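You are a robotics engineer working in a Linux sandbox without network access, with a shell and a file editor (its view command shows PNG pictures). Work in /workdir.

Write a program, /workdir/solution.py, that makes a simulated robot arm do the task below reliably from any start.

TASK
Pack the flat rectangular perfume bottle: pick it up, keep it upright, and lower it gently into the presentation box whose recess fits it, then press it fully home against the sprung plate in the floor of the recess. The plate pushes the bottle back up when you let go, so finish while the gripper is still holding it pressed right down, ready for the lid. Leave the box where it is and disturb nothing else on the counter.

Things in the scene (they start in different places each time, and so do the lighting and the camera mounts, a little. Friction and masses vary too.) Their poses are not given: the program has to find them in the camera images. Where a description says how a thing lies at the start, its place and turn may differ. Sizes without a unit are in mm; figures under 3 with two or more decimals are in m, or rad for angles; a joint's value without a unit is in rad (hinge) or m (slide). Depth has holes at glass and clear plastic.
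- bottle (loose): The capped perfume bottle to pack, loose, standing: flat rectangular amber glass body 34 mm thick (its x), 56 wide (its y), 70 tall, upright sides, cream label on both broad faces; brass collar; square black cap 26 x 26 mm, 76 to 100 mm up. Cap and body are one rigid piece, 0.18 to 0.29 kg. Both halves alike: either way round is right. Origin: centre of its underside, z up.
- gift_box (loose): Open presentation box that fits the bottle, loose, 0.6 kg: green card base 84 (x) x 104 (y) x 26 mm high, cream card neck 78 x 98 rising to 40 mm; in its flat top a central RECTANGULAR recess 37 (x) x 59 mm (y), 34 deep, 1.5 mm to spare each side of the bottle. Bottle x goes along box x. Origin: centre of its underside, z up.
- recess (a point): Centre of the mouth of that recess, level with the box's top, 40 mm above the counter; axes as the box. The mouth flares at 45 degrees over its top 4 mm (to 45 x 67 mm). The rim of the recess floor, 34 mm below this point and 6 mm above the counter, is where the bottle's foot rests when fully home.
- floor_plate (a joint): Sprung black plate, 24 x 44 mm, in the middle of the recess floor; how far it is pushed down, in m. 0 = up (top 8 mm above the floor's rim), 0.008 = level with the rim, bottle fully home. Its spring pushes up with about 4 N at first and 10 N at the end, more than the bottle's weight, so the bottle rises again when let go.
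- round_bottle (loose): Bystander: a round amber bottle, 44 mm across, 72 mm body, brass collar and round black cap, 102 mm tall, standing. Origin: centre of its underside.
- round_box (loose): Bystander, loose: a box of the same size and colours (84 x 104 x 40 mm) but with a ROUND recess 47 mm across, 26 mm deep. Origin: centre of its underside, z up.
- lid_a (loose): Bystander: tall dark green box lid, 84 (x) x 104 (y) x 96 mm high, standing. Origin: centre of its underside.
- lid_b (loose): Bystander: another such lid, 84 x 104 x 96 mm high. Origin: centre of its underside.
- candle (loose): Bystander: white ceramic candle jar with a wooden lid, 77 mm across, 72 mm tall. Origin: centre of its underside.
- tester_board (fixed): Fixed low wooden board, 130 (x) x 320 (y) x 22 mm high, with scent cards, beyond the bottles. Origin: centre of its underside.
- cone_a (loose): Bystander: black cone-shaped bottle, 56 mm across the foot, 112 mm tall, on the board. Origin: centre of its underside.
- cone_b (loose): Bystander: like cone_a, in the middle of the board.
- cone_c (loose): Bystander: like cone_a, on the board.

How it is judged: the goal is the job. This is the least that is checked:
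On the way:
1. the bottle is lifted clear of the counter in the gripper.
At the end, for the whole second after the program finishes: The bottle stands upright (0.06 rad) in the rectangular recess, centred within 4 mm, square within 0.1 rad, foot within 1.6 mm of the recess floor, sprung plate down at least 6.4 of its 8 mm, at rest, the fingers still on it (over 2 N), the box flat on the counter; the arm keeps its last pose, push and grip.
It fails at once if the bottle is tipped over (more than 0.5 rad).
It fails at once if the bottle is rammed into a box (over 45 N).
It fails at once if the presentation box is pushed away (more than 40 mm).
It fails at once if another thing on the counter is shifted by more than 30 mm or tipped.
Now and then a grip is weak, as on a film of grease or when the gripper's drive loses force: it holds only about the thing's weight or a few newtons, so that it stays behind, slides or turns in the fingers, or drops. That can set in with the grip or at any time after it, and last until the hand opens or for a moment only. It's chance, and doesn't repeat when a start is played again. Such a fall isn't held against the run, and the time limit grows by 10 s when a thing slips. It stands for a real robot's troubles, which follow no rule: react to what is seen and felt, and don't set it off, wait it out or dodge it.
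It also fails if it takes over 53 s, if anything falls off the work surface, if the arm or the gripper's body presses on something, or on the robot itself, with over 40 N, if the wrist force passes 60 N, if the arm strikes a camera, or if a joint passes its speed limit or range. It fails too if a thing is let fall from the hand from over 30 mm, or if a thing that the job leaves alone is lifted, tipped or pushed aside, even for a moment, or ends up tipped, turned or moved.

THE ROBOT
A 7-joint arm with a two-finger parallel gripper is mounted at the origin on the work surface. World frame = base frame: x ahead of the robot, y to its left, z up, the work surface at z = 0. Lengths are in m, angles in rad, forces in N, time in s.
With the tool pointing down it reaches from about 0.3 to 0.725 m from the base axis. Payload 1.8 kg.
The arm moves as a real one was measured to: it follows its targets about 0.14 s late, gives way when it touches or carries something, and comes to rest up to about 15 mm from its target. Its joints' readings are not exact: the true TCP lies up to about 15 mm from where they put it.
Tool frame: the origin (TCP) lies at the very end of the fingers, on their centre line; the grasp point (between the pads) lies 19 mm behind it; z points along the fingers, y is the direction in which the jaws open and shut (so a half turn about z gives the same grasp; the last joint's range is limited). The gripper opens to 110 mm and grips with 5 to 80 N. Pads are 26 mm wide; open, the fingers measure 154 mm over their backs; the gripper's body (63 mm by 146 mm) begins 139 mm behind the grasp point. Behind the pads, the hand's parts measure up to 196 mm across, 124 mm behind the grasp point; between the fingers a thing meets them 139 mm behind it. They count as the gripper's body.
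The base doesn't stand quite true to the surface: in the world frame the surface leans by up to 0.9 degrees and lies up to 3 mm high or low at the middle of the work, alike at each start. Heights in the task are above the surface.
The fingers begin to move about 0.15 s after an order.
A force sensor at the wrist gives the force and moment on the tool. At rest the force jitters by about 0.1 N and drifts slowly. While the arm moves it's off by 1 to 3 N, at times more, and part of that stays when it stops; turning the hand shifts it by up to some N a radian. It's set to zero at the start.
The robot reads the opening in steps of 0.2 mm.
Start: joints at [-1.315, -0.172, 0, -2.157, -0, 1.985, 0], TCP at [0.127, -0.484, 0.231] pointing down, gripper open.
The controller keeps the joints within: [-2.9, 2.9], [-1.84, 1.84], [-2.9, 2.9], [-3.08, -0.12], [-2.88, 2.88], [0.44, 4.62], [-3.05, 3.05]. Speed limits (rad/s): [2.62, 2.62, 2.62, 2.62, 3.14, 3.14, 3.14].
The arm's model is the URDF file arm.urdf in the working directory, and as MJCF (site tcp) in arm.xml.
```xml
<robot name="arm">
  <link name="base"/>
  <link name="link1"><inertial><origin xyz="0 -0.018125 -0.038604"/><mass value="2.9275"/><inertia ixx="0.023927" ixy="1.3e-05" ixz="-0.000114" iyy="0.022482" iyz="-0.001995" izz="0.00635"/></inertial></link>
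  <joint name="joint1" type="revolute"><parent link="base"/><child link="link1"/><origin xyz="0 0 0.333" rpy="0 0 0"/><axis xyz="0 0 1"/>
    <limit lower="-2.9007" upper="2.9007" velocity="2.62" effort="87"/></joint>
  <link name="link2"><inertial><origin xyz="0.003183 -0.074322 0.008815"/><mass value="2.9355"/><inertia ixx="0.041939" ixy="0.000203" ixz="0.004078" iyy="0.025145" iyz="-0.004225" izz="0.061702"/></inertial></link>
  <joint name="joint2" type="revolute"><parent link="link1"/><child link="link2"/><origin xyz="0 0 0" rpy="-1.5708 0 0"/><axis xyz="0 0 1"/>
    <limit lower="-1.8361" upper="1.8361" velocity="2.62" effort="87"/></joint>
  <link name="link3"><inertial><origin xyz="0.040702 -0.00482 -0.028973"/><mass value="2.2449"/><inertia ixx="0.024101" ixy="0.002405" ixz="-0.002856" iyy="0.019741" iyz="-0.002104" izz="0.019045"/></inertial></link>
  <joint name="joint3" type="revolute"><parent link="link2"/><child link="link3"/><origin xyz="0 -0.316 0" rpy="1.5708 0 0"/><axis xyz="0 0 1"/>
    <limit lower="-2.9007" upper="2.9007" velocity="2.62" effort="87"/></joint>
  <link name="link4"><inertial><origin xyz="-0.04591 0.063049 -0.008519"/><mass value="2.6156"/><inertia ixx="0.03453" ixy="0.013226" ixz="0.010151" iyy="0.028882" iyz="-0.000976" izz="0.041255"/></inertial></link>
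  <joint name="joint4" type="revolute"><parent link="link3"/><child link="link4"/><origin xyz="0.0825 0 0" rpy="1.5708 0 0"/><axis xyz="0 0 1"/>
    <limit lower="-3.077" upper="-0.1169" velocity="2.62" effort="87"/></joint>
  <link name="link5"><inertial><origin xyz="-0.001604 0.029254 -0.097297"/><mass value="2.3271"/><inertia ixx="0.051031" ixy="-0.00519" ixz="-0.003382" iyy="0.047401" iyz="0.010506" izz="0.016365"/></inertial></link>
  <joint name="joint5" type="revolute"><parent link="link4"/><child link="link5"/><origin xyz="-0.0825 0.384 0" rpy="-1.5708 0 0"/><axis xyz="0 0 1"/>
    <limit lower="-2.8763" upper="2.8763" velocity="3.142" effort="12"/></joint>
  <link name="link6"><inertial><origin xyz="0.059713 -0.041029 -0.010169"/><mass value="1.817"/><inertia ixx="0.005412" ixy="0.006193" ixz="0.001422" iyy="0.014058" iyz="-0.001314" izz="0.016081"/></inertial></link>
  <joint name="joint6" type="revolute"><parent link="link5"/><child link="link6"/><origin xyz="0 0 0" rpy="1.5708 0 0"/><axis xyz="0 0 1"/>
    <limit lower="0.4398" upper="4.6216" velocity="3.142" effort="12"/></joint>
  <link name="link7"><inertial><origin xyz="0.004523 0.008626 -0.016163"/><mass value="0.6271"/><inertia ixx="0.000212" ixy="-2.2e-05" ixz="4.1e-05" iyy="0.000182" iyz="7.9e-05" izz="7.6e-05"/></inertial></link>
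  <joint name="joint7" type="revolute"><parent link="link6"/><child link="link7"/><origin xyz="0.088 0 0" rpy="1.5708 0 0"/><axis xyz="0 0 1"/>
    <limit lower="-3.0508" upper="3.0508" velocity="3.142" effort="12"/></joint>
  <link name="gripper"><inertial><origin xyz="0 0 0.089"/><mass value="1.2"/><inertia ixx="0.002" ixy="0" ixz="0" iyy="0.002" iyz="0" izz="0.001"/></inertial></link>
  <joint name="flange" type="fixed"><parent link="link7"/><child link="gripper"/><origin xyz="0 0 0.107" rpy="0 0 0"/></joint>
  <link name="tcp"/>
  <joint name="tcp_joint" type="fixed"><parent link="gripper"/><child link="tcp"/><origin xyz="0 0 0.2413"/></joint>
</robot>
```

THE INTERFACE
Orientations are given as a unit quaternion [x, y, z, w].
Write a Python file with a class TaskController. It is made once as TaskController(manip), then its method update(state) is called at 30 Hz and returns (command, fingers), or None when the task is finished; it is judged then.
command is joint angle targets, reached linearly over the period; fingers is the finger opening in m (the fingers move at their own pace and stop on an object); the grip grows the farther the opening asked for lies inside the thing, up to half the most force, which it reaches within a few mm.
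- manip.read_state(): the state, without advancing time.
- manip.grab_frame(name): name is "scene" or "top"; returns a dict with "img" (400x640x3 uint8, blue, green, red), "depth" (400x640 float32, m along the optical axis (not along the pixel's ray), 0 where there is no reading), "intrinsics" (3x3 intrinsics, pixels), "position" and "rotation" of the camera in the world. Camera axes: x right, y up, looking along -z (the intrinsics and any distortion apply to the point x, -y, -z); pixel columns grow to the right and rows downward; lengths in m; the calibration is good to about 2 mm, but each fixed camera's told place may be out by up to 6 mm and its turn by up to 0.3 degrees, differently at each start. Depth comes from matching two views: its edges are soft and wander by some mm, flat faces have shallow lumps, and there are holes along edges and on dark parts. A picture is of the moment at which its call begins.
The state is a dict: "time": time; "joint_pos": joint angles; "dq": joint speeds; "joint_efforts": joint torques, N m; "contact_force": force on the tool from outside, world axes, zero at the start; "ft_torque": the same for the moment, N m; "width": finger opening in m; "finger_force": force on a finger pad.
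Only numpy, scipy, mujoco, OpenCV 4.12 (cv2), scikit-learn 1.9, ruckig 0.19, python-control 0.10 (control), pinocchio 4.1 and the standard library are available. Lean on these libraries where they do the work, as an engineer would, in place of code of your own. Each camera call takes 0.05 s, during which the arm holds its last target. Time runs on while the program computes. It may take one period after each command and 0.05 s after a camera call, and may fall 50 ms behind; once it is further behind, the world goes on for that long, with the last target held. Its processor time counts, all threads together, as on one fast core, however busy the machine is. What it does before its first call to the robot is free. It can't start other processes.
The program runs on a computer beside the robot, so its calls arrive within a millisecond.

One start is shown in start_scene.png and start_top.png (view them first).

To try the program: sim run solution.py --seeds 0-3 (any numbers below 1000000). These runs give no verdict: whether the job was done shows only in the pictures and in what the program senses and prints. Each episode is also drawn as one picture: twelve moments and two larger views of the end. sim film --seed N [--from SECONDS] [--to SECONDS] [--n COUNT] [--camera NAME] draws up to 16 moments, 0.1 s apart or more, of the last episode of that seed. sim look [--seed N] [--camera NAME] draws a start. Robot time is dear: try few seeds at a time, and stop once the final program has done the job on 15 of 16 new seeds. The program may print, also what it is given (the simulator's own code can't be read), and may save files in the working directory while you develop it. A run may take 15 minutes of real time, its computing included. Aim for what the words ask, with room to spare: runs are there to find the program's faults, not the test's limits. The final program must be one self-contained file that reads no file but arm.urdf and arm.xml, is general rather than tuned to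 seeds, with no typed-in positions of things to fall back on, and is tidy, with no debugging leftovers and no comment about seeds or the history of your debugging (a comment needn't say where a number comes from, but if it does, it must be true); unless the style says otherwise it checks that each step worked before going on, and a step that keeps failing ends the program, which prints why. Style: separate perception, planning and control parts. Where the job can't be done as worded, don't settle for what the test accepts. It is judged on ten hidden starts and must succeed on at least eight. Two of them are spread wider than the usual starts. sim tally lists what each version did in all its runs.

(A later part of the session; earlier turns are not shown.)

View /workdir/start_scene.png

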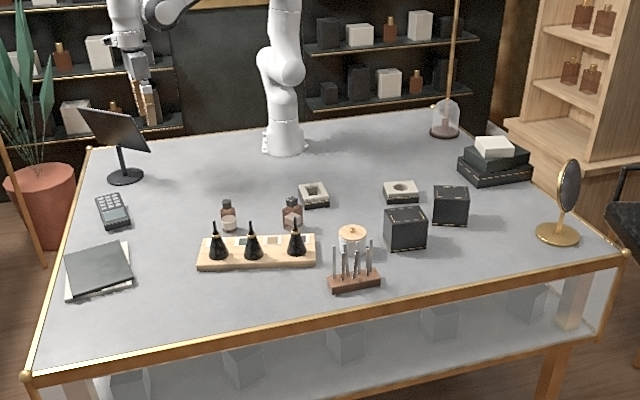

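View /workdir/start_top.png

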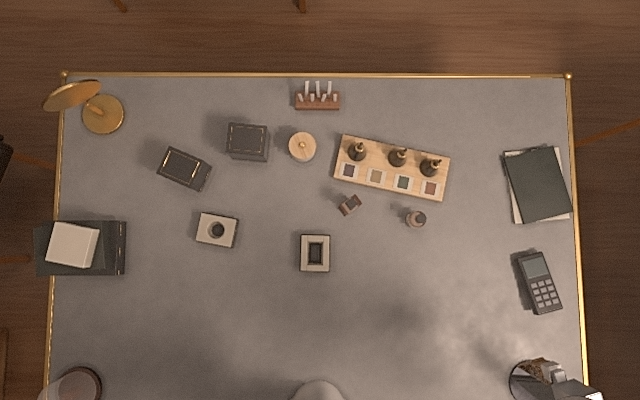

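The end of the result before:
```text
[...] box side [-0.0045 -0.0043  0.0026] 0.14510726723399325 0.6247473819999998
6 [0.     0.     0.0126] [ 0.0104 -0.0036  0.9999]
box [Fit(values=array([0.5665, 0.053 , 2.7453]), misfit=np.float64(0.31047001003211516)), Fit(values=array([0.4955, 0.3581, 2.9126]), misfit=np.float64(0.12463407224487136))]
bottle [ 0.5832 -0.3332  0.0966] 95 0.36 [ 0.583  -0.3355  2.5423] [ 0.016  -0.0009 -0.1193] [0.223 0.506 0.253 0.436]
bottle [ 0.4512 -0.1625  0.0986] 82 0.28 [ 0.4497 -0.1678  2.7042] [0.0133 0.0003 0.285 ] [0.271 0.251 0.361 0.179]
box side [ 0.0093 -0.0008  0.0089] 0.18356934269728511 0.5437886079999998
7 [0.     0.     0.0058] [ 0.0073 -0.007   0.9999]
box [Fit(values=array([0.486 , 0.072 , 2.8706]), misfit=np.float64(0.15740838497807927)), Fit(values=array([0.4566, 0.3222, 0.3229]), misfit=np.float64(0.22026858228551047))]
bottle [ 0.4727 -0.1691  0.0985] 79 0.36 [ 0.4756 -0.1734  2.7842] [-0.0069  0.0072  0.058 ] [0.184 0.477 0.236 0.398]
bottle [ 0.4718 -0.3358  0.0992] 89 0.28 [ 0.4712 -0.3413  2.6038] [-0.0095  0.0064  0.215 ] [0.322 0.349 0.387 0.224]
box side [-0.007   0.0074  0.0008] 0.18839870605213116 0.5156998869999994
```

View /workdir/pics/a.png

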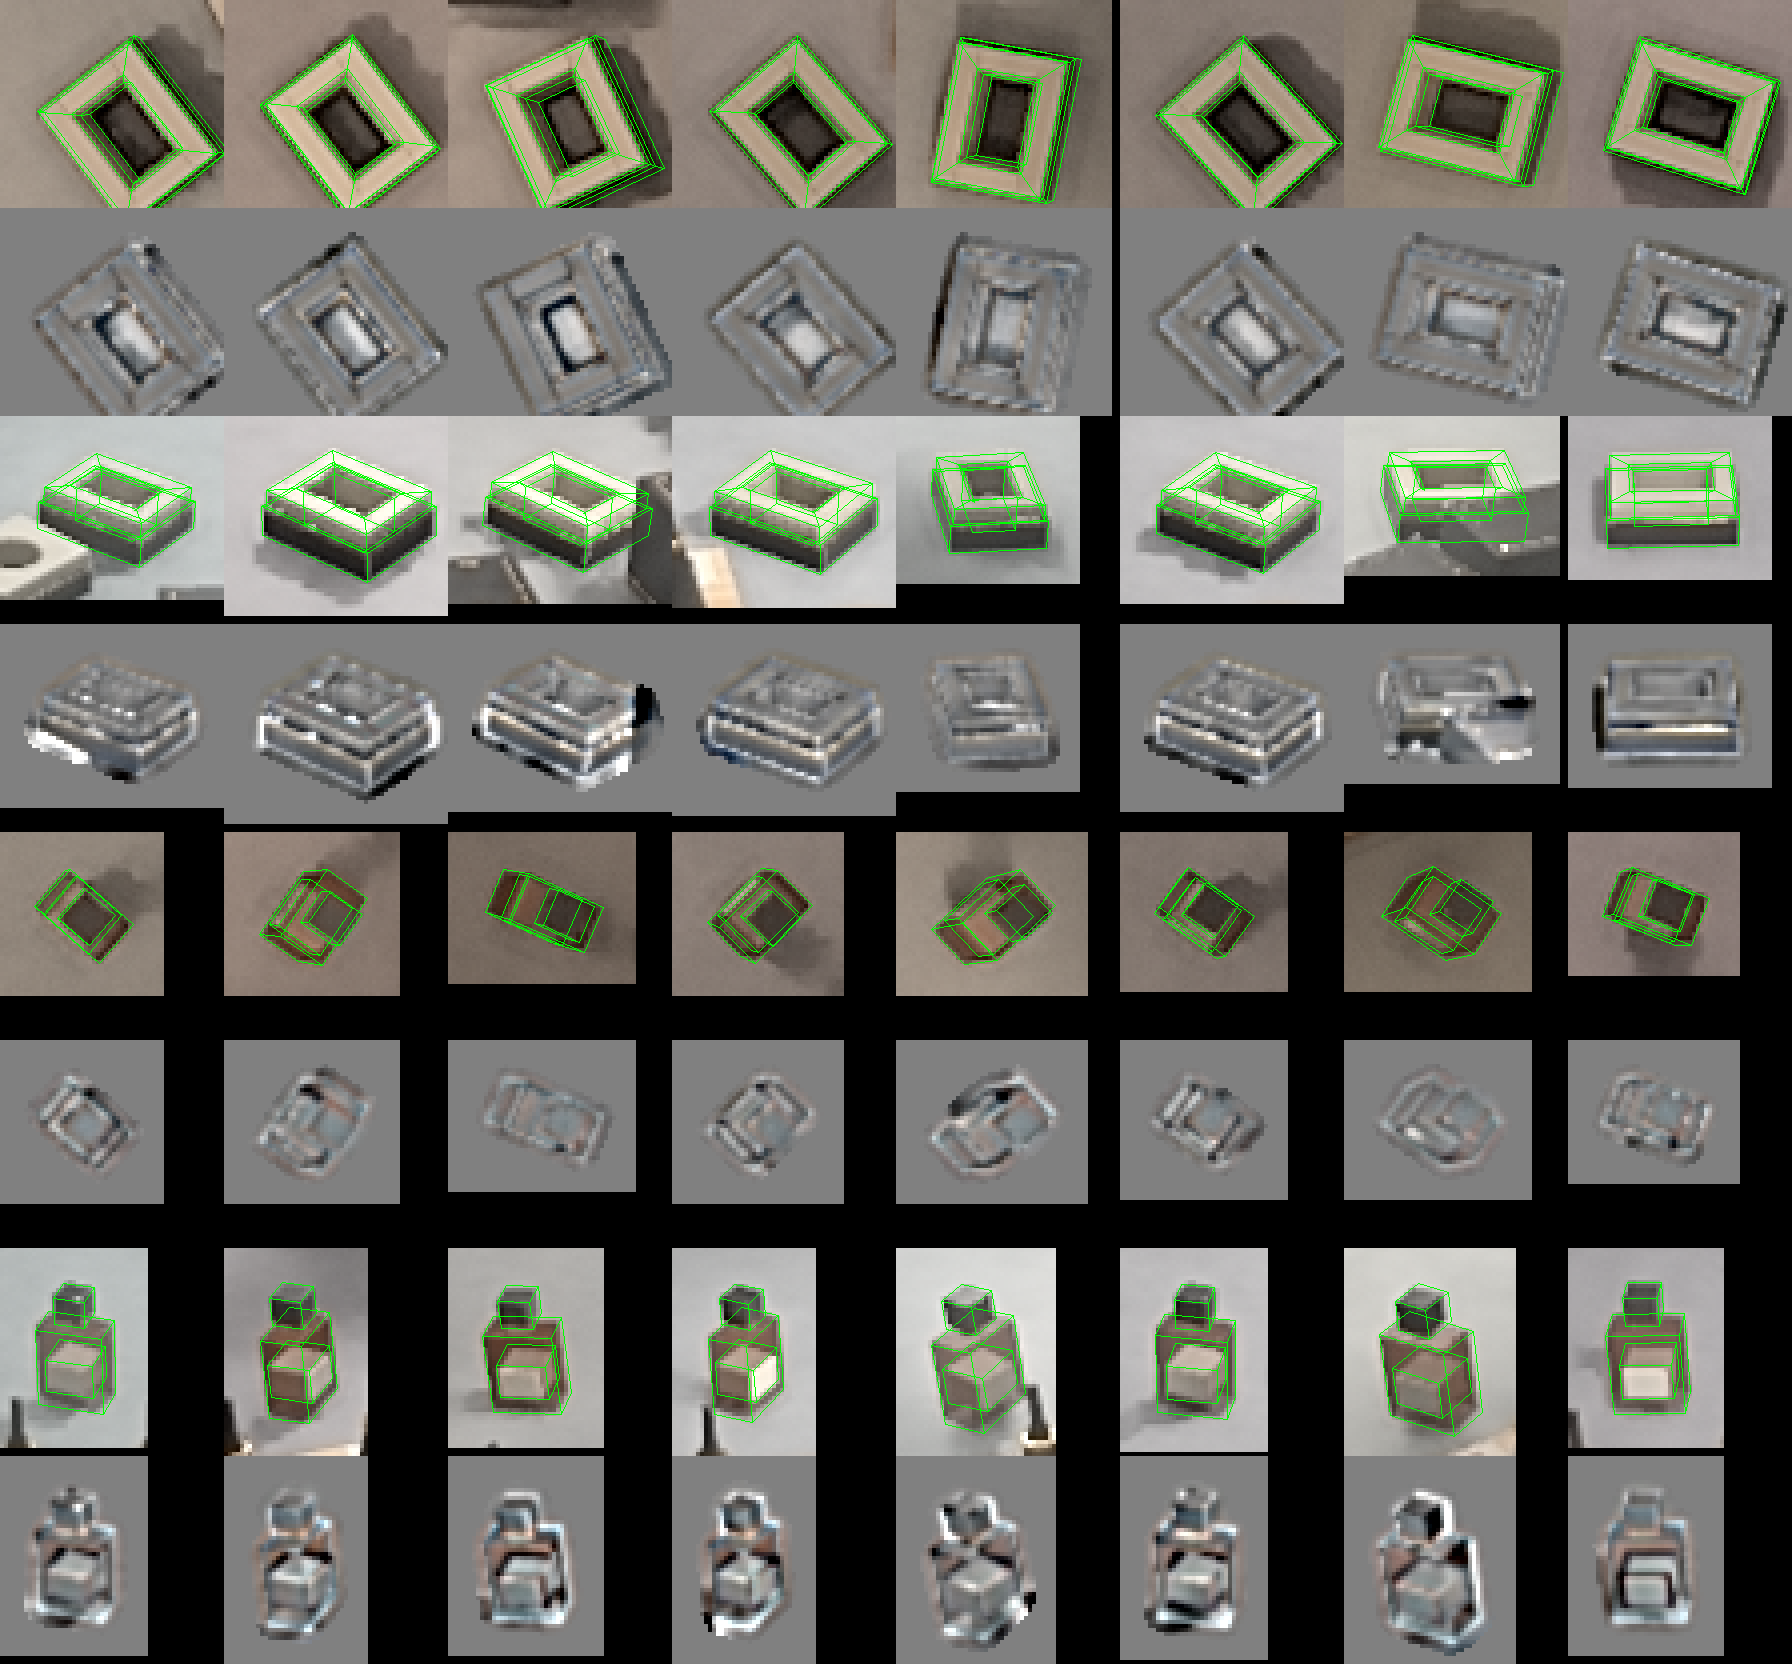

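```bash
cd /workdir; python3 - <<'E'
s=open('dev/part1.py').read()
a=s.index('def gift_box_shape');b=s.index('def finger_shape')
s=s[:a]+'''def gift_box_shape(z0=0.020, z1=0.023):
    floor, throat = rectangle(0.037, 0.059, FLOOR_HEIGHT), rectangle(0.037, 0.059, 0.036)
    plate = rectangle(0.024, 0.044, FLOOR_HEIGHT + PLATE_TRAVEL)
    mouth, rim = rectangle(0.045, 0.067, BOX_HEIGHT), rectangle(0.078, 0.098, BOX_HEIGHT)
    foot, stripe_low, stripe_high, ledge = (rectangle(0.084, 0.104, z) for z in (0, z0, z1, 0.026))
    neck = rectangle(0.078, 0.098, 0.026)
    return ([Face(floor, DARK)] + band(throat, floor, SHADE) + [Face(plate, DARK)] + band(mouth, throat, GREY)
            + band(foot, ledge, DARK) + band(stripe_low, stripe_high, SHADE) + band(ledge, neck, DARK)
            + band(neck, rim, GREY) + band(rim, mouth, CREAM))


'''+s[b:]
s=s.replace('''    return ([Face(floor, DARK)] + band(throat, floor, SHADE) + [Face(plate, DARK)] + band(mouth, throat, GREY)
''','''    return ([Face(floor, DARK)] + band(throat, floor, SHADE) + [Face(plate, DARK)]
''').replace("+ band(neck, rim, GREY) + band(rim","+ band(mouth, throat, GREY) + band(neck, rim, GREY) + band(rim")
open('dev/part1.py','w').write(s)
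E
cat > dev/t2.py <<'E'
from t1 import *
import part1
from mv import fk
from scipy.optimize import minimize
V=[load(i) for i in range(8)];F=pickle.load(open('dev/fits.pkl','rb'))
def opt(items,mk,p,st,steps):
    p=np.array(p);st=np.array(st)
    for it in range(4):
        for I in items: I[1]=fit_shape(I[0],mk(p,I),I[1],steps,I[2],reach=9*(it==0)).values
        P=[Patch(I[0],mk(p,I)(I[1]),I[2]) for I in items]
        c=lambda x:np.mean([np.linalg.norm(a.residuals(mk(p+x*st,I)(I[1])),axis=1).mean() for a,I in zip(P,items)])
        r=minimize(c,0*p,method='Nelder-Mead',options=dict(initial_simplex=np.vstack([0*p,np.eye(len(p))]),maxfev=250,xatol=.05,fatol=.01));p=p+r.x*st;print(p,r.fun)
    return p
it=[[v[1],f[1],None] for v,f in zip(V,F)]
mk=lambda p,I:standing(flat_bottle_shape(*p))
pb=opt(it,mk,[.036,.012,.04],[.002]*3,[.002,.001,.05])
def mk2(p,I): Patch.PSF=tuple(abs(p).tolist());return mk(pb,I)
opt(it,mk2,[.7,.5,1.3],[.1,.2,.2],[.002,.001,.05])
part1.FLAT_BOTTLE=flat_bottle_shape(*pb)
for v in V: find_bottle(*v[:2])
r1=np.hstack([show(I[0],mk(pb,I)(I[1]),k=4) for I in it])
it=[[v[1],f[0],None] for v,f in zip(V,F)];mk=lambda p,I:standing(gift_box_shape(*p))
p=opt(it,mk,[.02,.023],[.001]*2,[.002,.001,.025])
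r2=np.hstack([show(I[0],mk(p,I)(I[1]),k=4) for I in it])
L,Fr=pickle.load(open('dev/mv.pkl','rb'));it=[]
for s,f in Fr[1:]:
    p,r,_=fk(s['joint_pos']);it.append([View.grab(Fake(f),'scene',1),p[:2],None,p[2],r*[1,-1,-1],s['width']])
def mk(p,I):
    part1.FINGER=finger_shape([*p[:5],0,*p[5:]]);return lambda v:hand_shape(I[0],Pose(np.r_[v,I[3]],I[4]),I[5])
p=opt(it,mk,[0.002, 0.031, 0.037, 0.024, 0.026, 0.070, 0.112],[.002]*5+[.005]*2,[.002,.001])
r3=np.hstack([show(I[0],mk(p,I)(I[1]),k=4,S=(112,75)) for I in it])
cv2.imwrite('pics/a.png',np.vstack([r1,r2,r3]))
E
OMP_NUM_THREADS=1 python3 dev/t2.py
```

View /workdir/pics/a.png

```text
[0.0351 0.0144 0.0393] 16.287006794280757
[0.0351 0.0145 0.0393] 16.093150293330304
[0.0349 0.0145 0.0389] 16.053528245951938
[0.0349 0.0144 0.0389] 16.121289509523713
[0.7823 0.4202 1.7761] 16.0008163994407
[0.788  0.4317 1.7574] 16.03837108702541
[0.7939 0.4547 1.7067] 16.061586913398976
[0.7988 0.4863 1.6434] 16.055309690655726
bottle [ 0.4289 -0.0569  0.0992] 89 0.31 [ 0.4289 -0.0597  2.415 ] [-0.0222  0.0044  0.175 ] [0.227 0.45  0.209 0.515]
bottle [ 0.4319 -0.3412  0.0978] 78 0.34 [ 0.4278 -0.3456  0.0531] [-0.0148 -0.0021 -0.0724] [0.389 0.353 0.411 0.204]
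bottle [ 0.4613 -0.1407  0.099 ] 91 0.27 [ 0.4663 -0.1475  0.9596] [-0.0025 -0.002   0.3477] [0.402 0.253 0.306 0.218]
bottle [ 0.4159 -0.2614  0.0971] 98 0.39 [ 0.4128 -0.2662  0.9313] [ 0.0053 -0.0079  0.1273] [0.219 0.5   0.178 0.394]
bottle [ 0.535  -0.1287  0.0997] 77 0.28 [ 0.5376 -0.1335 -0.0446] [ 0.0094  0.0026 -0.1117] [0.351 0.195 0.483 0.232]
bottle [ 0.3871 -0.2902  0.0981] 69 0.3 [ 0.3862 -0.295   2.7386] [0.0089 0.0043 0.1221] [0.183 0.289 0.235 0.483]
bottle [ 0.4595 -0.2874  0.1001] 78 0.32 [ 0.4532 -0.2949  2.2355] [ 0.0076  0.0049 -0.4483] [0.334 0.299 0.334 0.202]
bottle [ 0.4195 -0.1731  0.0988] 98 0.35 [ 0.4165 -0.1761  0.8021] [0.0036 0.0025 0.1345] [0.185 0.555 0.228 0.36 ]
bottle [ 0.5195 -0.4015  0.0961] 81 0.34 [ 0.518  -0.4073  0.7473] [-0.0131 -0.0033  0.2115] [0.225 0.524 0.22  0.483]
bottle [ 0.4705 -0.1295  0.1004] 84 0.26 [ 0.4691 -0.1321  2.9907] [-0.0165  0.0016 -0.013 ] [0.29  0.218 0.35  0.201]
bottle [ 0.5075 -0.0794  0.0997] 85 0.33 [ 0.5078 -0.0814  2.4901] [-0.0034 -0.0043  0.2031] [0.224 0.472 0.232 0.442]
bottle [ 0.4939 -0.3053  0.0986] 77 0.3 [ 0.4949 -0.3097  0.272 ] [-0.0014 -0.0102 -0.2803] [0.371 0.296 0.503 0.237]
bottle [ 0.5832 -0.3332  0.0966] 95 0.36 [ 0.5832 -0.3357  2.5399] [ 0.0146 -0.0011 -0.1086] [0.217 0.498 0.235 0.437]
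bottle [ 0.4512 -0.1625  0.0986] 82 0.28 [ 0.4486 -0.1679  0.2945] [ 0.0155  0.002  -0.3782] [0.301 0.25  0.366 0.174]
bottle [ 0.4727 -0.1691  0.0985] 79 0.36 [ 0.4757 -0.1733  2.7868] [-0.0082  0.0068  0.049 ] [0.178 0.448 0.175 0.395]
bottle [ 0.4718 -0.3358  0.0992] 89 0.28 [ 0.4715 -0.3418  2.5937] [-0.0109  0.0082  0.1599] [0.304 0.345 0.35  0.218]
[0.0224 0.0256] 13.69953826271629
[0.0229 0.0252] 13.636004751349326
[0.0227 0.0255] 13.626572737283533
[0.0227 0.0255] 13.672981707470573
[0.0019 0.0315 0.041  0.0232 0.0222 0.0651 0.1194] 17.66766477182581
[0.0017 0.0322 0.0412 0.0236 0.0213 0.0649 0.12  ] 17.31514856022028
[0.0013 0.0324 0.0411 0.0244 0.0214 0.0654 0.1201] 17.324918435433652
[0.0012 0.0322 0.0412 0.0247 0.0214 0.0656 0.12  ] 17.269916410408463
```

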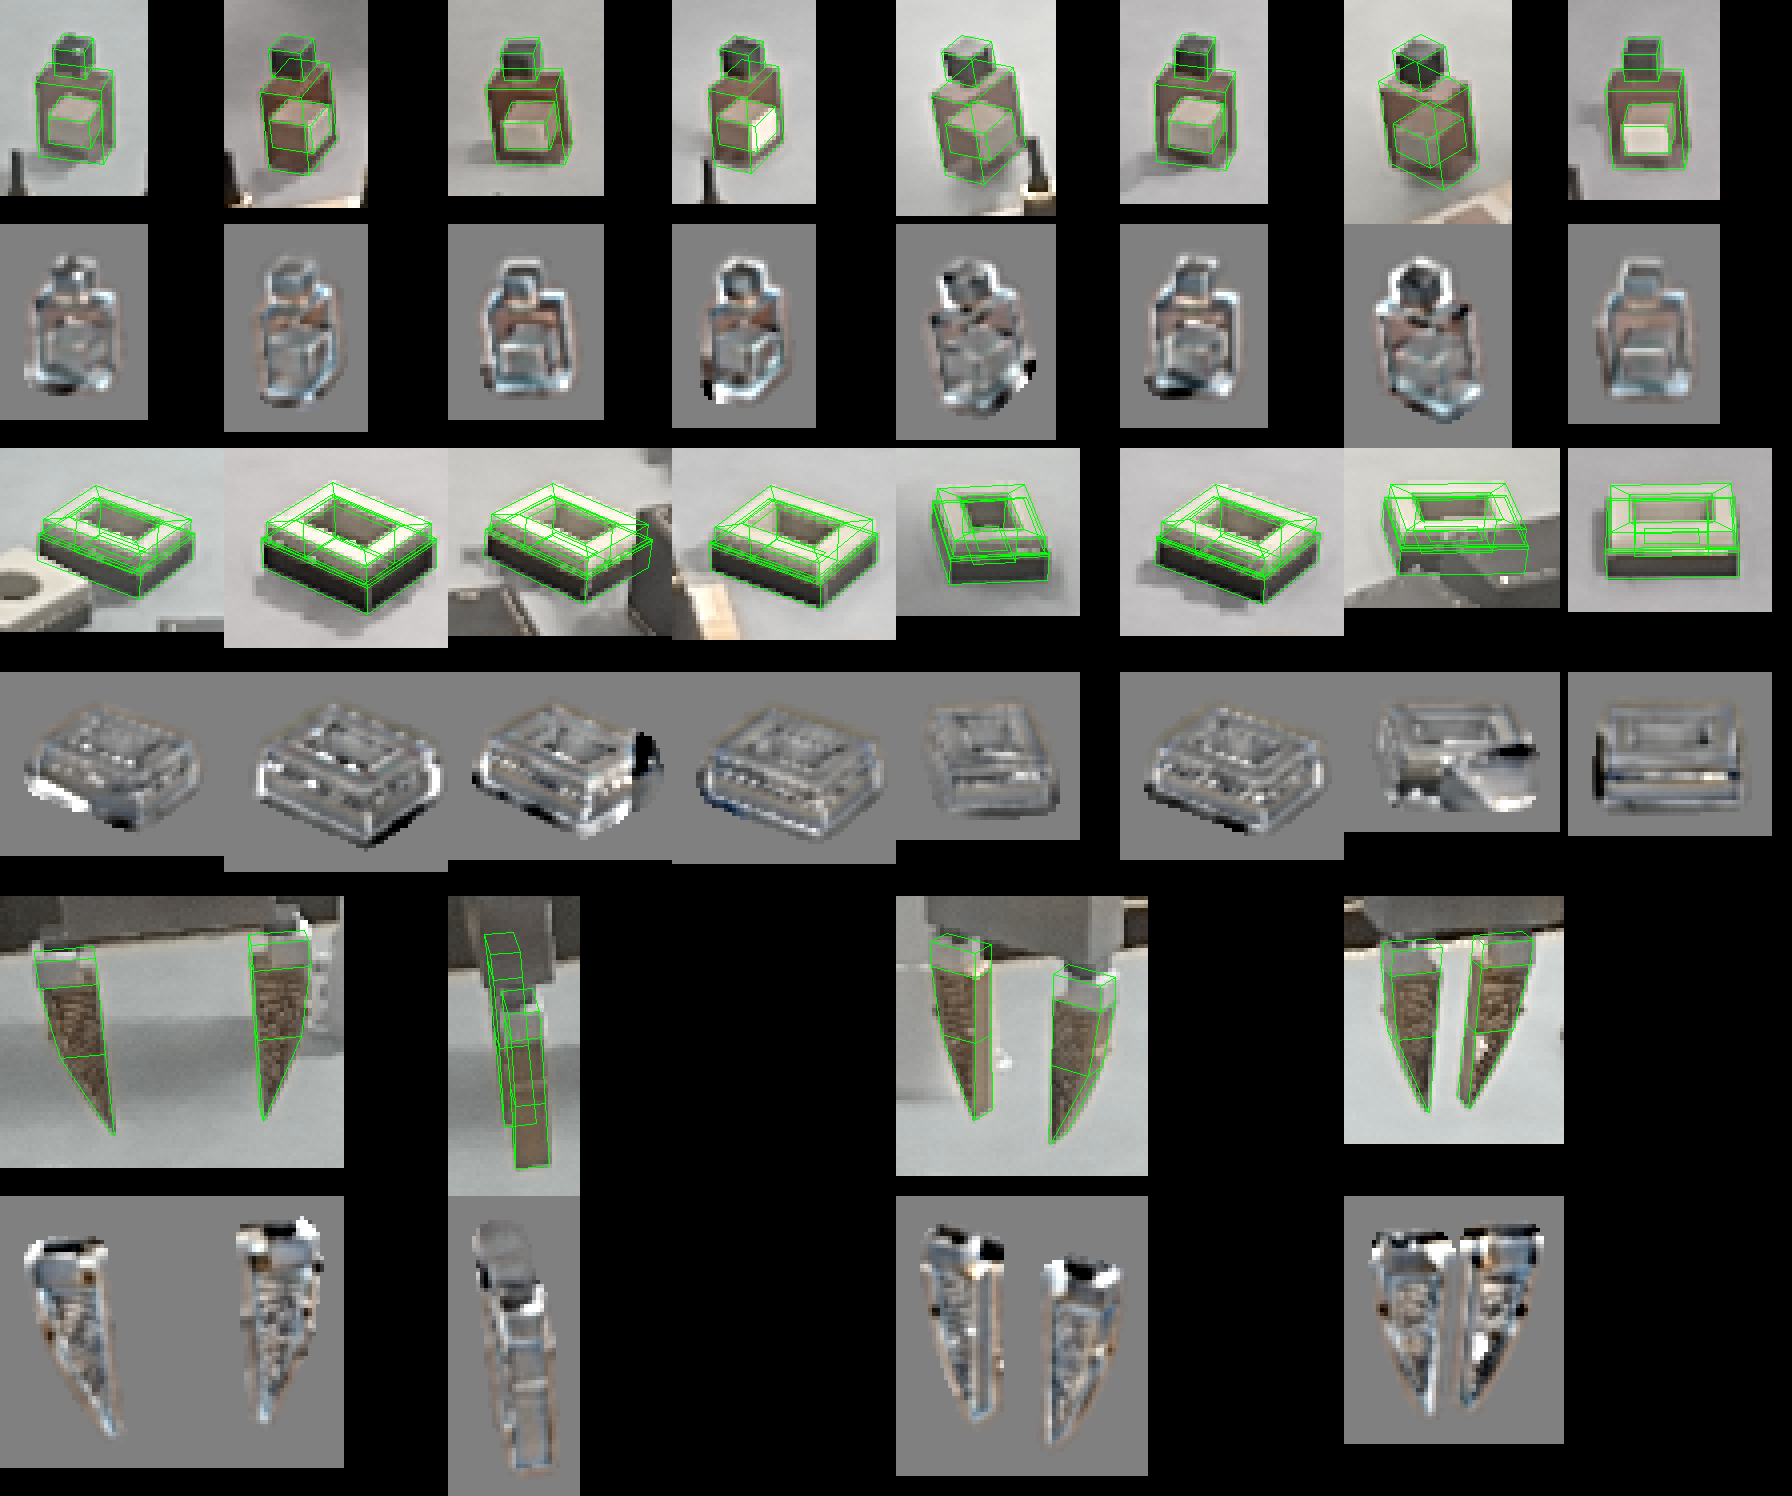

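```bash
cd /workdir; python3 - <<'E'
s=open('dev/part1.py').read()
a=s.index('def flat_bottle_shape');b=s.index('def round_bottle_shape')
s=s[:a]+'''def bevelled(size_x, size_y, bevel, z):
    wide, long = rectangle(size_x, size_y - 2 * bevel, z), rectangle(size_x - 2 * bevel, size_y, z)
    return np.array([wide[0], wide[1], long[1], long[2], wide[2], wide[3], long[3], long[0]])


def flat_bottle_shape(bev=.003, cb=.002, lx=.028, ly=.048, l0=.008, l1=.056, ins=0.0, col=.018, z0=0, z1=.07, ct=.1):
    label = prism(rectangle(0.035, 0.035, 0.0145), 0.039, GREY)
    body = prism(bevelled(BOTTLE_THICKNESS - ins, BOTTLE_WIDTH - ins, bev, z0), z1, GLASS)
    scent = prism(rectangle(lx, ly, l0), l1, GLASS)
    collar = prism(bevelled(col, col, col*.29, SHOULDER_HEIGHT), 0.076, BROWN)
    cap = prism(bevelled(0.026 - ins, 0.026 - ins, cb, 0.076), ct, DARK)
    return label[0::2] + body + scent + label[1::2] + collar + cap


'''+s[b:]
s=s.replace('z0=0.020, z1=0.023','z0=0.0227, z1=0.0255').replace('(0.002, 0.031, 0.037, 0.024, 0.026, 0.0, 0.070, 0.112)','(0.0015, 0.032, 0.041, 0.024, 0.022, 0.0, 0.065, 0.120)').replace('(0.7, 0.5, 1.3)','(0.8, 0.5, 1.6)').replace('prism(root, 0.140','prism(root, 0.134')
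open('dev/part1.py','w').write(s)
s=open('dev/t2.py').read()
s=s[:s.index('it=[[v[1],f[1]')]+'''
B=[find_bottle(*v[:2]) for v in V]
it=[[v[1],f[1][:2],None,yaw_of(b)] for v,f,b in zip(V,F,B)]
def mk(p,I):
    b=standing(flat_bottle_shape(*p));return lambda v:b([*v,I[3]])
pb=opt(it,mk,[.003,.002,.028,.048,.008,.056,.0005,.018,0,.07,.1],[.0015]*11,[.002,.001])
part1.FLAT_BOTTLE=flat_bottle_shape(*pb)
B=[find_bottle(*v[:2]) for v in V]
r1=np.hstack([show(I[0],mk(pb,I)(I[1]),k=5,S=(44,52)) for I in it])
r2=np.hstack([show(v[0],placed(part1.FLAT_BOTTLE,b),k=5,S=(44,44)) for v,b in zip(V,B)])
cv2.imwrite('pics/a.png',np.vstack([r1,r2]))
'''
open('dev/t3.py','w').write(s)
E
OMP_NUM_THREADS=1 python3 dev/t3.py
```

View /workdir/pics/a.png

```text
bottle [ 0.4289 -0.0569  0.0992] 89 0.31 [ 0.429  -0.0593  2.4155] [-0.022   0.0039  0.023 ] [0.184 0.449 0.151 0.516]
bottle [ 0.4319 -0.3412  0.0978] 78 0.34 [ 0.4303 -0.3484  0.3517] [-0.0248 -0.001  -0.2809] [0.391 0.353 0.299 0.204]
bottle [ 0.4613 -0.1407  0.099 ] 91 0.27 [ 0.4667 -0.1484  1.0094] [-0.0008 -0.0019  0.297 ] [0.369 0.254 0.283 0.223]
bottle [ 0.4159 -0.2614  0.0971] 98 0.39 [ 0.4129 -0.266   0.9471] [ 0.0056 -0.008   0.0324] [0.194 0.501 0.156 0.394]
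bottle [ 0.535  -0.1287  0.0997] 77 0.28 [ 0.5366 -0.1346  0.1453] [ 0.0051  0.0035 -0.1819] [0.307 0.195 0.341 0.225]
bottle [ 0.3871 -0.2902  0.0981] 69 0.3 [ 0.3866 -0.2943  2.7303] [0.0098 0.0034 0.0351] [0.147 0.289 0.171 0.486]
bottle [ 0.4595 -0.2874  0.1001] 78 0.32 [ 0.4571 -0.2937  2.9448] [0.0027 0.0035 0.113 ] [0.313 0.297 0.313 0.204]
bottle [ 0.4195 -0.1731  0.0988] 98 0.35 [ 0.4165 -0.1756  0.8067] [ 0.0045  0.0014 -0.0281] [0.162 0.553 0.181 0.356]
bottle [ 0.5195 -0.4015  0.0961] 81 0.34 [ 0.5174 -0.407   0.7319] [-0.0112 -0.003  -0.0255] [0.183 0.523 0.194 0.491]
bottle [ 0.4705 -0.1295  0.1004] 84 0.26 [ 0.4694 -0.1342 -0.0347] [-0.0182  0.0026 -0.053 ] [0.22  0.217 0.207 0.206]
bottle [ 0.5075 -0.0794  0.0997] 85 0.33 [ 0.5073 -0.081   2.4834] [-0.0024 -0.0051  0.0194] [0.166 0.473 0.173 0.439]
bottle [ 0.4939 -0.3053  0.0986] 77 0.3 [ 0.4945 -0.3126  0.3064] [-0.0059 -0.0076 -0.2348] [0.342 0.296 0.379 0.243]
bottle [ 0.5832 -0.3332  0.0966] 95 0.36 [ 0.5833 -0.3355  2.5314] [ 0.0157 -0.0034  0.0187] [0.186 0.498 0.181 0.46 ]
bottle [ 0.4512 -0.1625  0.0986] 82 0.28 [ 0.4499 -0.1676  2.7497] [ 0.0137 -0.001   0.3135] [0.233 0.251 0.212 0.178]
bottle [ 0.4727 -0.1691  0.0985] 79 0.36 [ 0.4757 -0.1729  2.7869] [-0.0073  0.0069  0.021 ] [0.155 0.451 0.14  0.39 ]
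bottle [ 0.4718 -0.3358  0.0992] 89 0.28 [ 0.4718 -0.3415  2.6573] [-0.0123  0.0075  0.2332] [0.282 0.345 0.282 0.219]
[0.001  0.0017 0.0282 0.0477 0.0152 0.0475 0.0023 0.0222 0.0015 0.0686 0.0992] 10.824249376678239
[0.0008 0.0008 0.0305 0.0479 0.018  0.0462 0.0025 0.0195 0.0011 0.0687 0.099 ] 10.20756215580704
[0.001  0.0012 0.0358 0.0464 0.0182 0.043  0.0022 0.0183 0.0008 0.0686 0.0986] 10.016105869692208
[0.0011 0.0014 0.0368 0.0462 0.0185 0.0423 0.0023 0.0191 0.001  0.0683 0.0985] 9.888061977308654
bottle [ 0.4289 -0.0569  0.0992] 89 0.31 [ 0.4286 -0.0606  2.3979] [-0.0232  0.0054  0.0104] [0.235 0.449 0.133 0.521]
bottle [ 0.4319 -0.3412  0.0978] 78 0.34 [ 0.4291 -0.3466  0.0098] [-0.0208 -0.0013 -0.0544] [0.385 0.353 0.302 0.203]
bottle [ 0.4613 -0.1407  0.099 ] 91 0.27 [ 0.4647 -0.1481  1.0129] [-0.0012 -0.0015  0.2684] [0.397 0.254 0.274 0.219]
bottle [ 0.4159 -0.2614  0.0971] 98 0.39 [ 0.4126 -0.2663  0.9463] [ 0.0064 -0.0076  0.0276] [0.267 0.501 0.142 0.395]
bottle [ 0.535  -0.1287  0.0997] 77 0.28 [ 0.5378 -0.1352  0.8802] [0.0038 0.0048 0.3082] [0.262 0.195 0.26  0.225]
bottle [ 0.3871 -0.2902  0.0981] 69 0.3 [ 0.3869 -0.2948  2.7351] [0.0092 0.0037 0.0071] [0.183 0.289 0.132 0.485]
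bottle [ 0.4595 -0.2874  0.1001] 78 0.32 [ 0.4564 -0.2938  0.1266] [ 0.0056  0.0029 -0.1015] [0.267 0.297 0.33  0.21 ]
bottle [ 0.4195 -0.1731  0.0988] 98 0.35 [ 0.4167 -0.1762  0.7948] [0.0033 0.0024 0.0028] [0.2   0.553 0.136 0.359]
bottle [ 0.5195 -0.4015  0.0961] 81 0.34 [ 0.5165 -0.4076  0.7191] [-0.0121 -0.0033  0.0121] [0.185 0.523 0.163 0.481]
bottle [ 0.4705 -0.1295  0.1004] 84 0.26 [ 0.4704 -0.1338  0.0003] [-0.0194  0.0034 -0.0497] [0.244 0.217 0.25  0.201]
bottle [ 0.5075 -0.0794  0.0997] 85 0.33 [ 0.5083 -0.0822  2.4991] [-0.0049 -0.0035  0.0261] [0.239 0.473 0.137 0.449]
bottle [ 0.4939 -0.3053  0.0986] 77 0.3 [ 0.4952 -0.3114  0.0502] [-0.0036 -0.009   0.0315] [0.323 0.296 0.393 0.241]
bottle [ 0.5832 -0.3332  0.0966] 95 0.36 [ 0.5835 -0.3366  2.5229] [ 0.0142 -0.0018 -0.0202] [0.202 0.498 0.119 0.453]
bottle [ 0.4512 -0.1625  0.0986] 82 0.28 [ 0.4505 -0.1676  2.7237] [ 0.0131 -0.0013  0.1581] [0.266 0.251 0.265 0.178]
bottle [ 0.4727 -0.1691  0.0985] 79 0.36 [ 0.477  -0.1739  2.7856] [-0.0093  0.0077  0.007 ] [0.163 0.451 0.119 0.393]
bottle [ 0.4718 -0.3358  0.0992] 89 0.28 [ 0.4702 -0.3415  0.0097] [-0.0111  0.0068  0.0435] [0.299 0.345 0.278 0.221]
```

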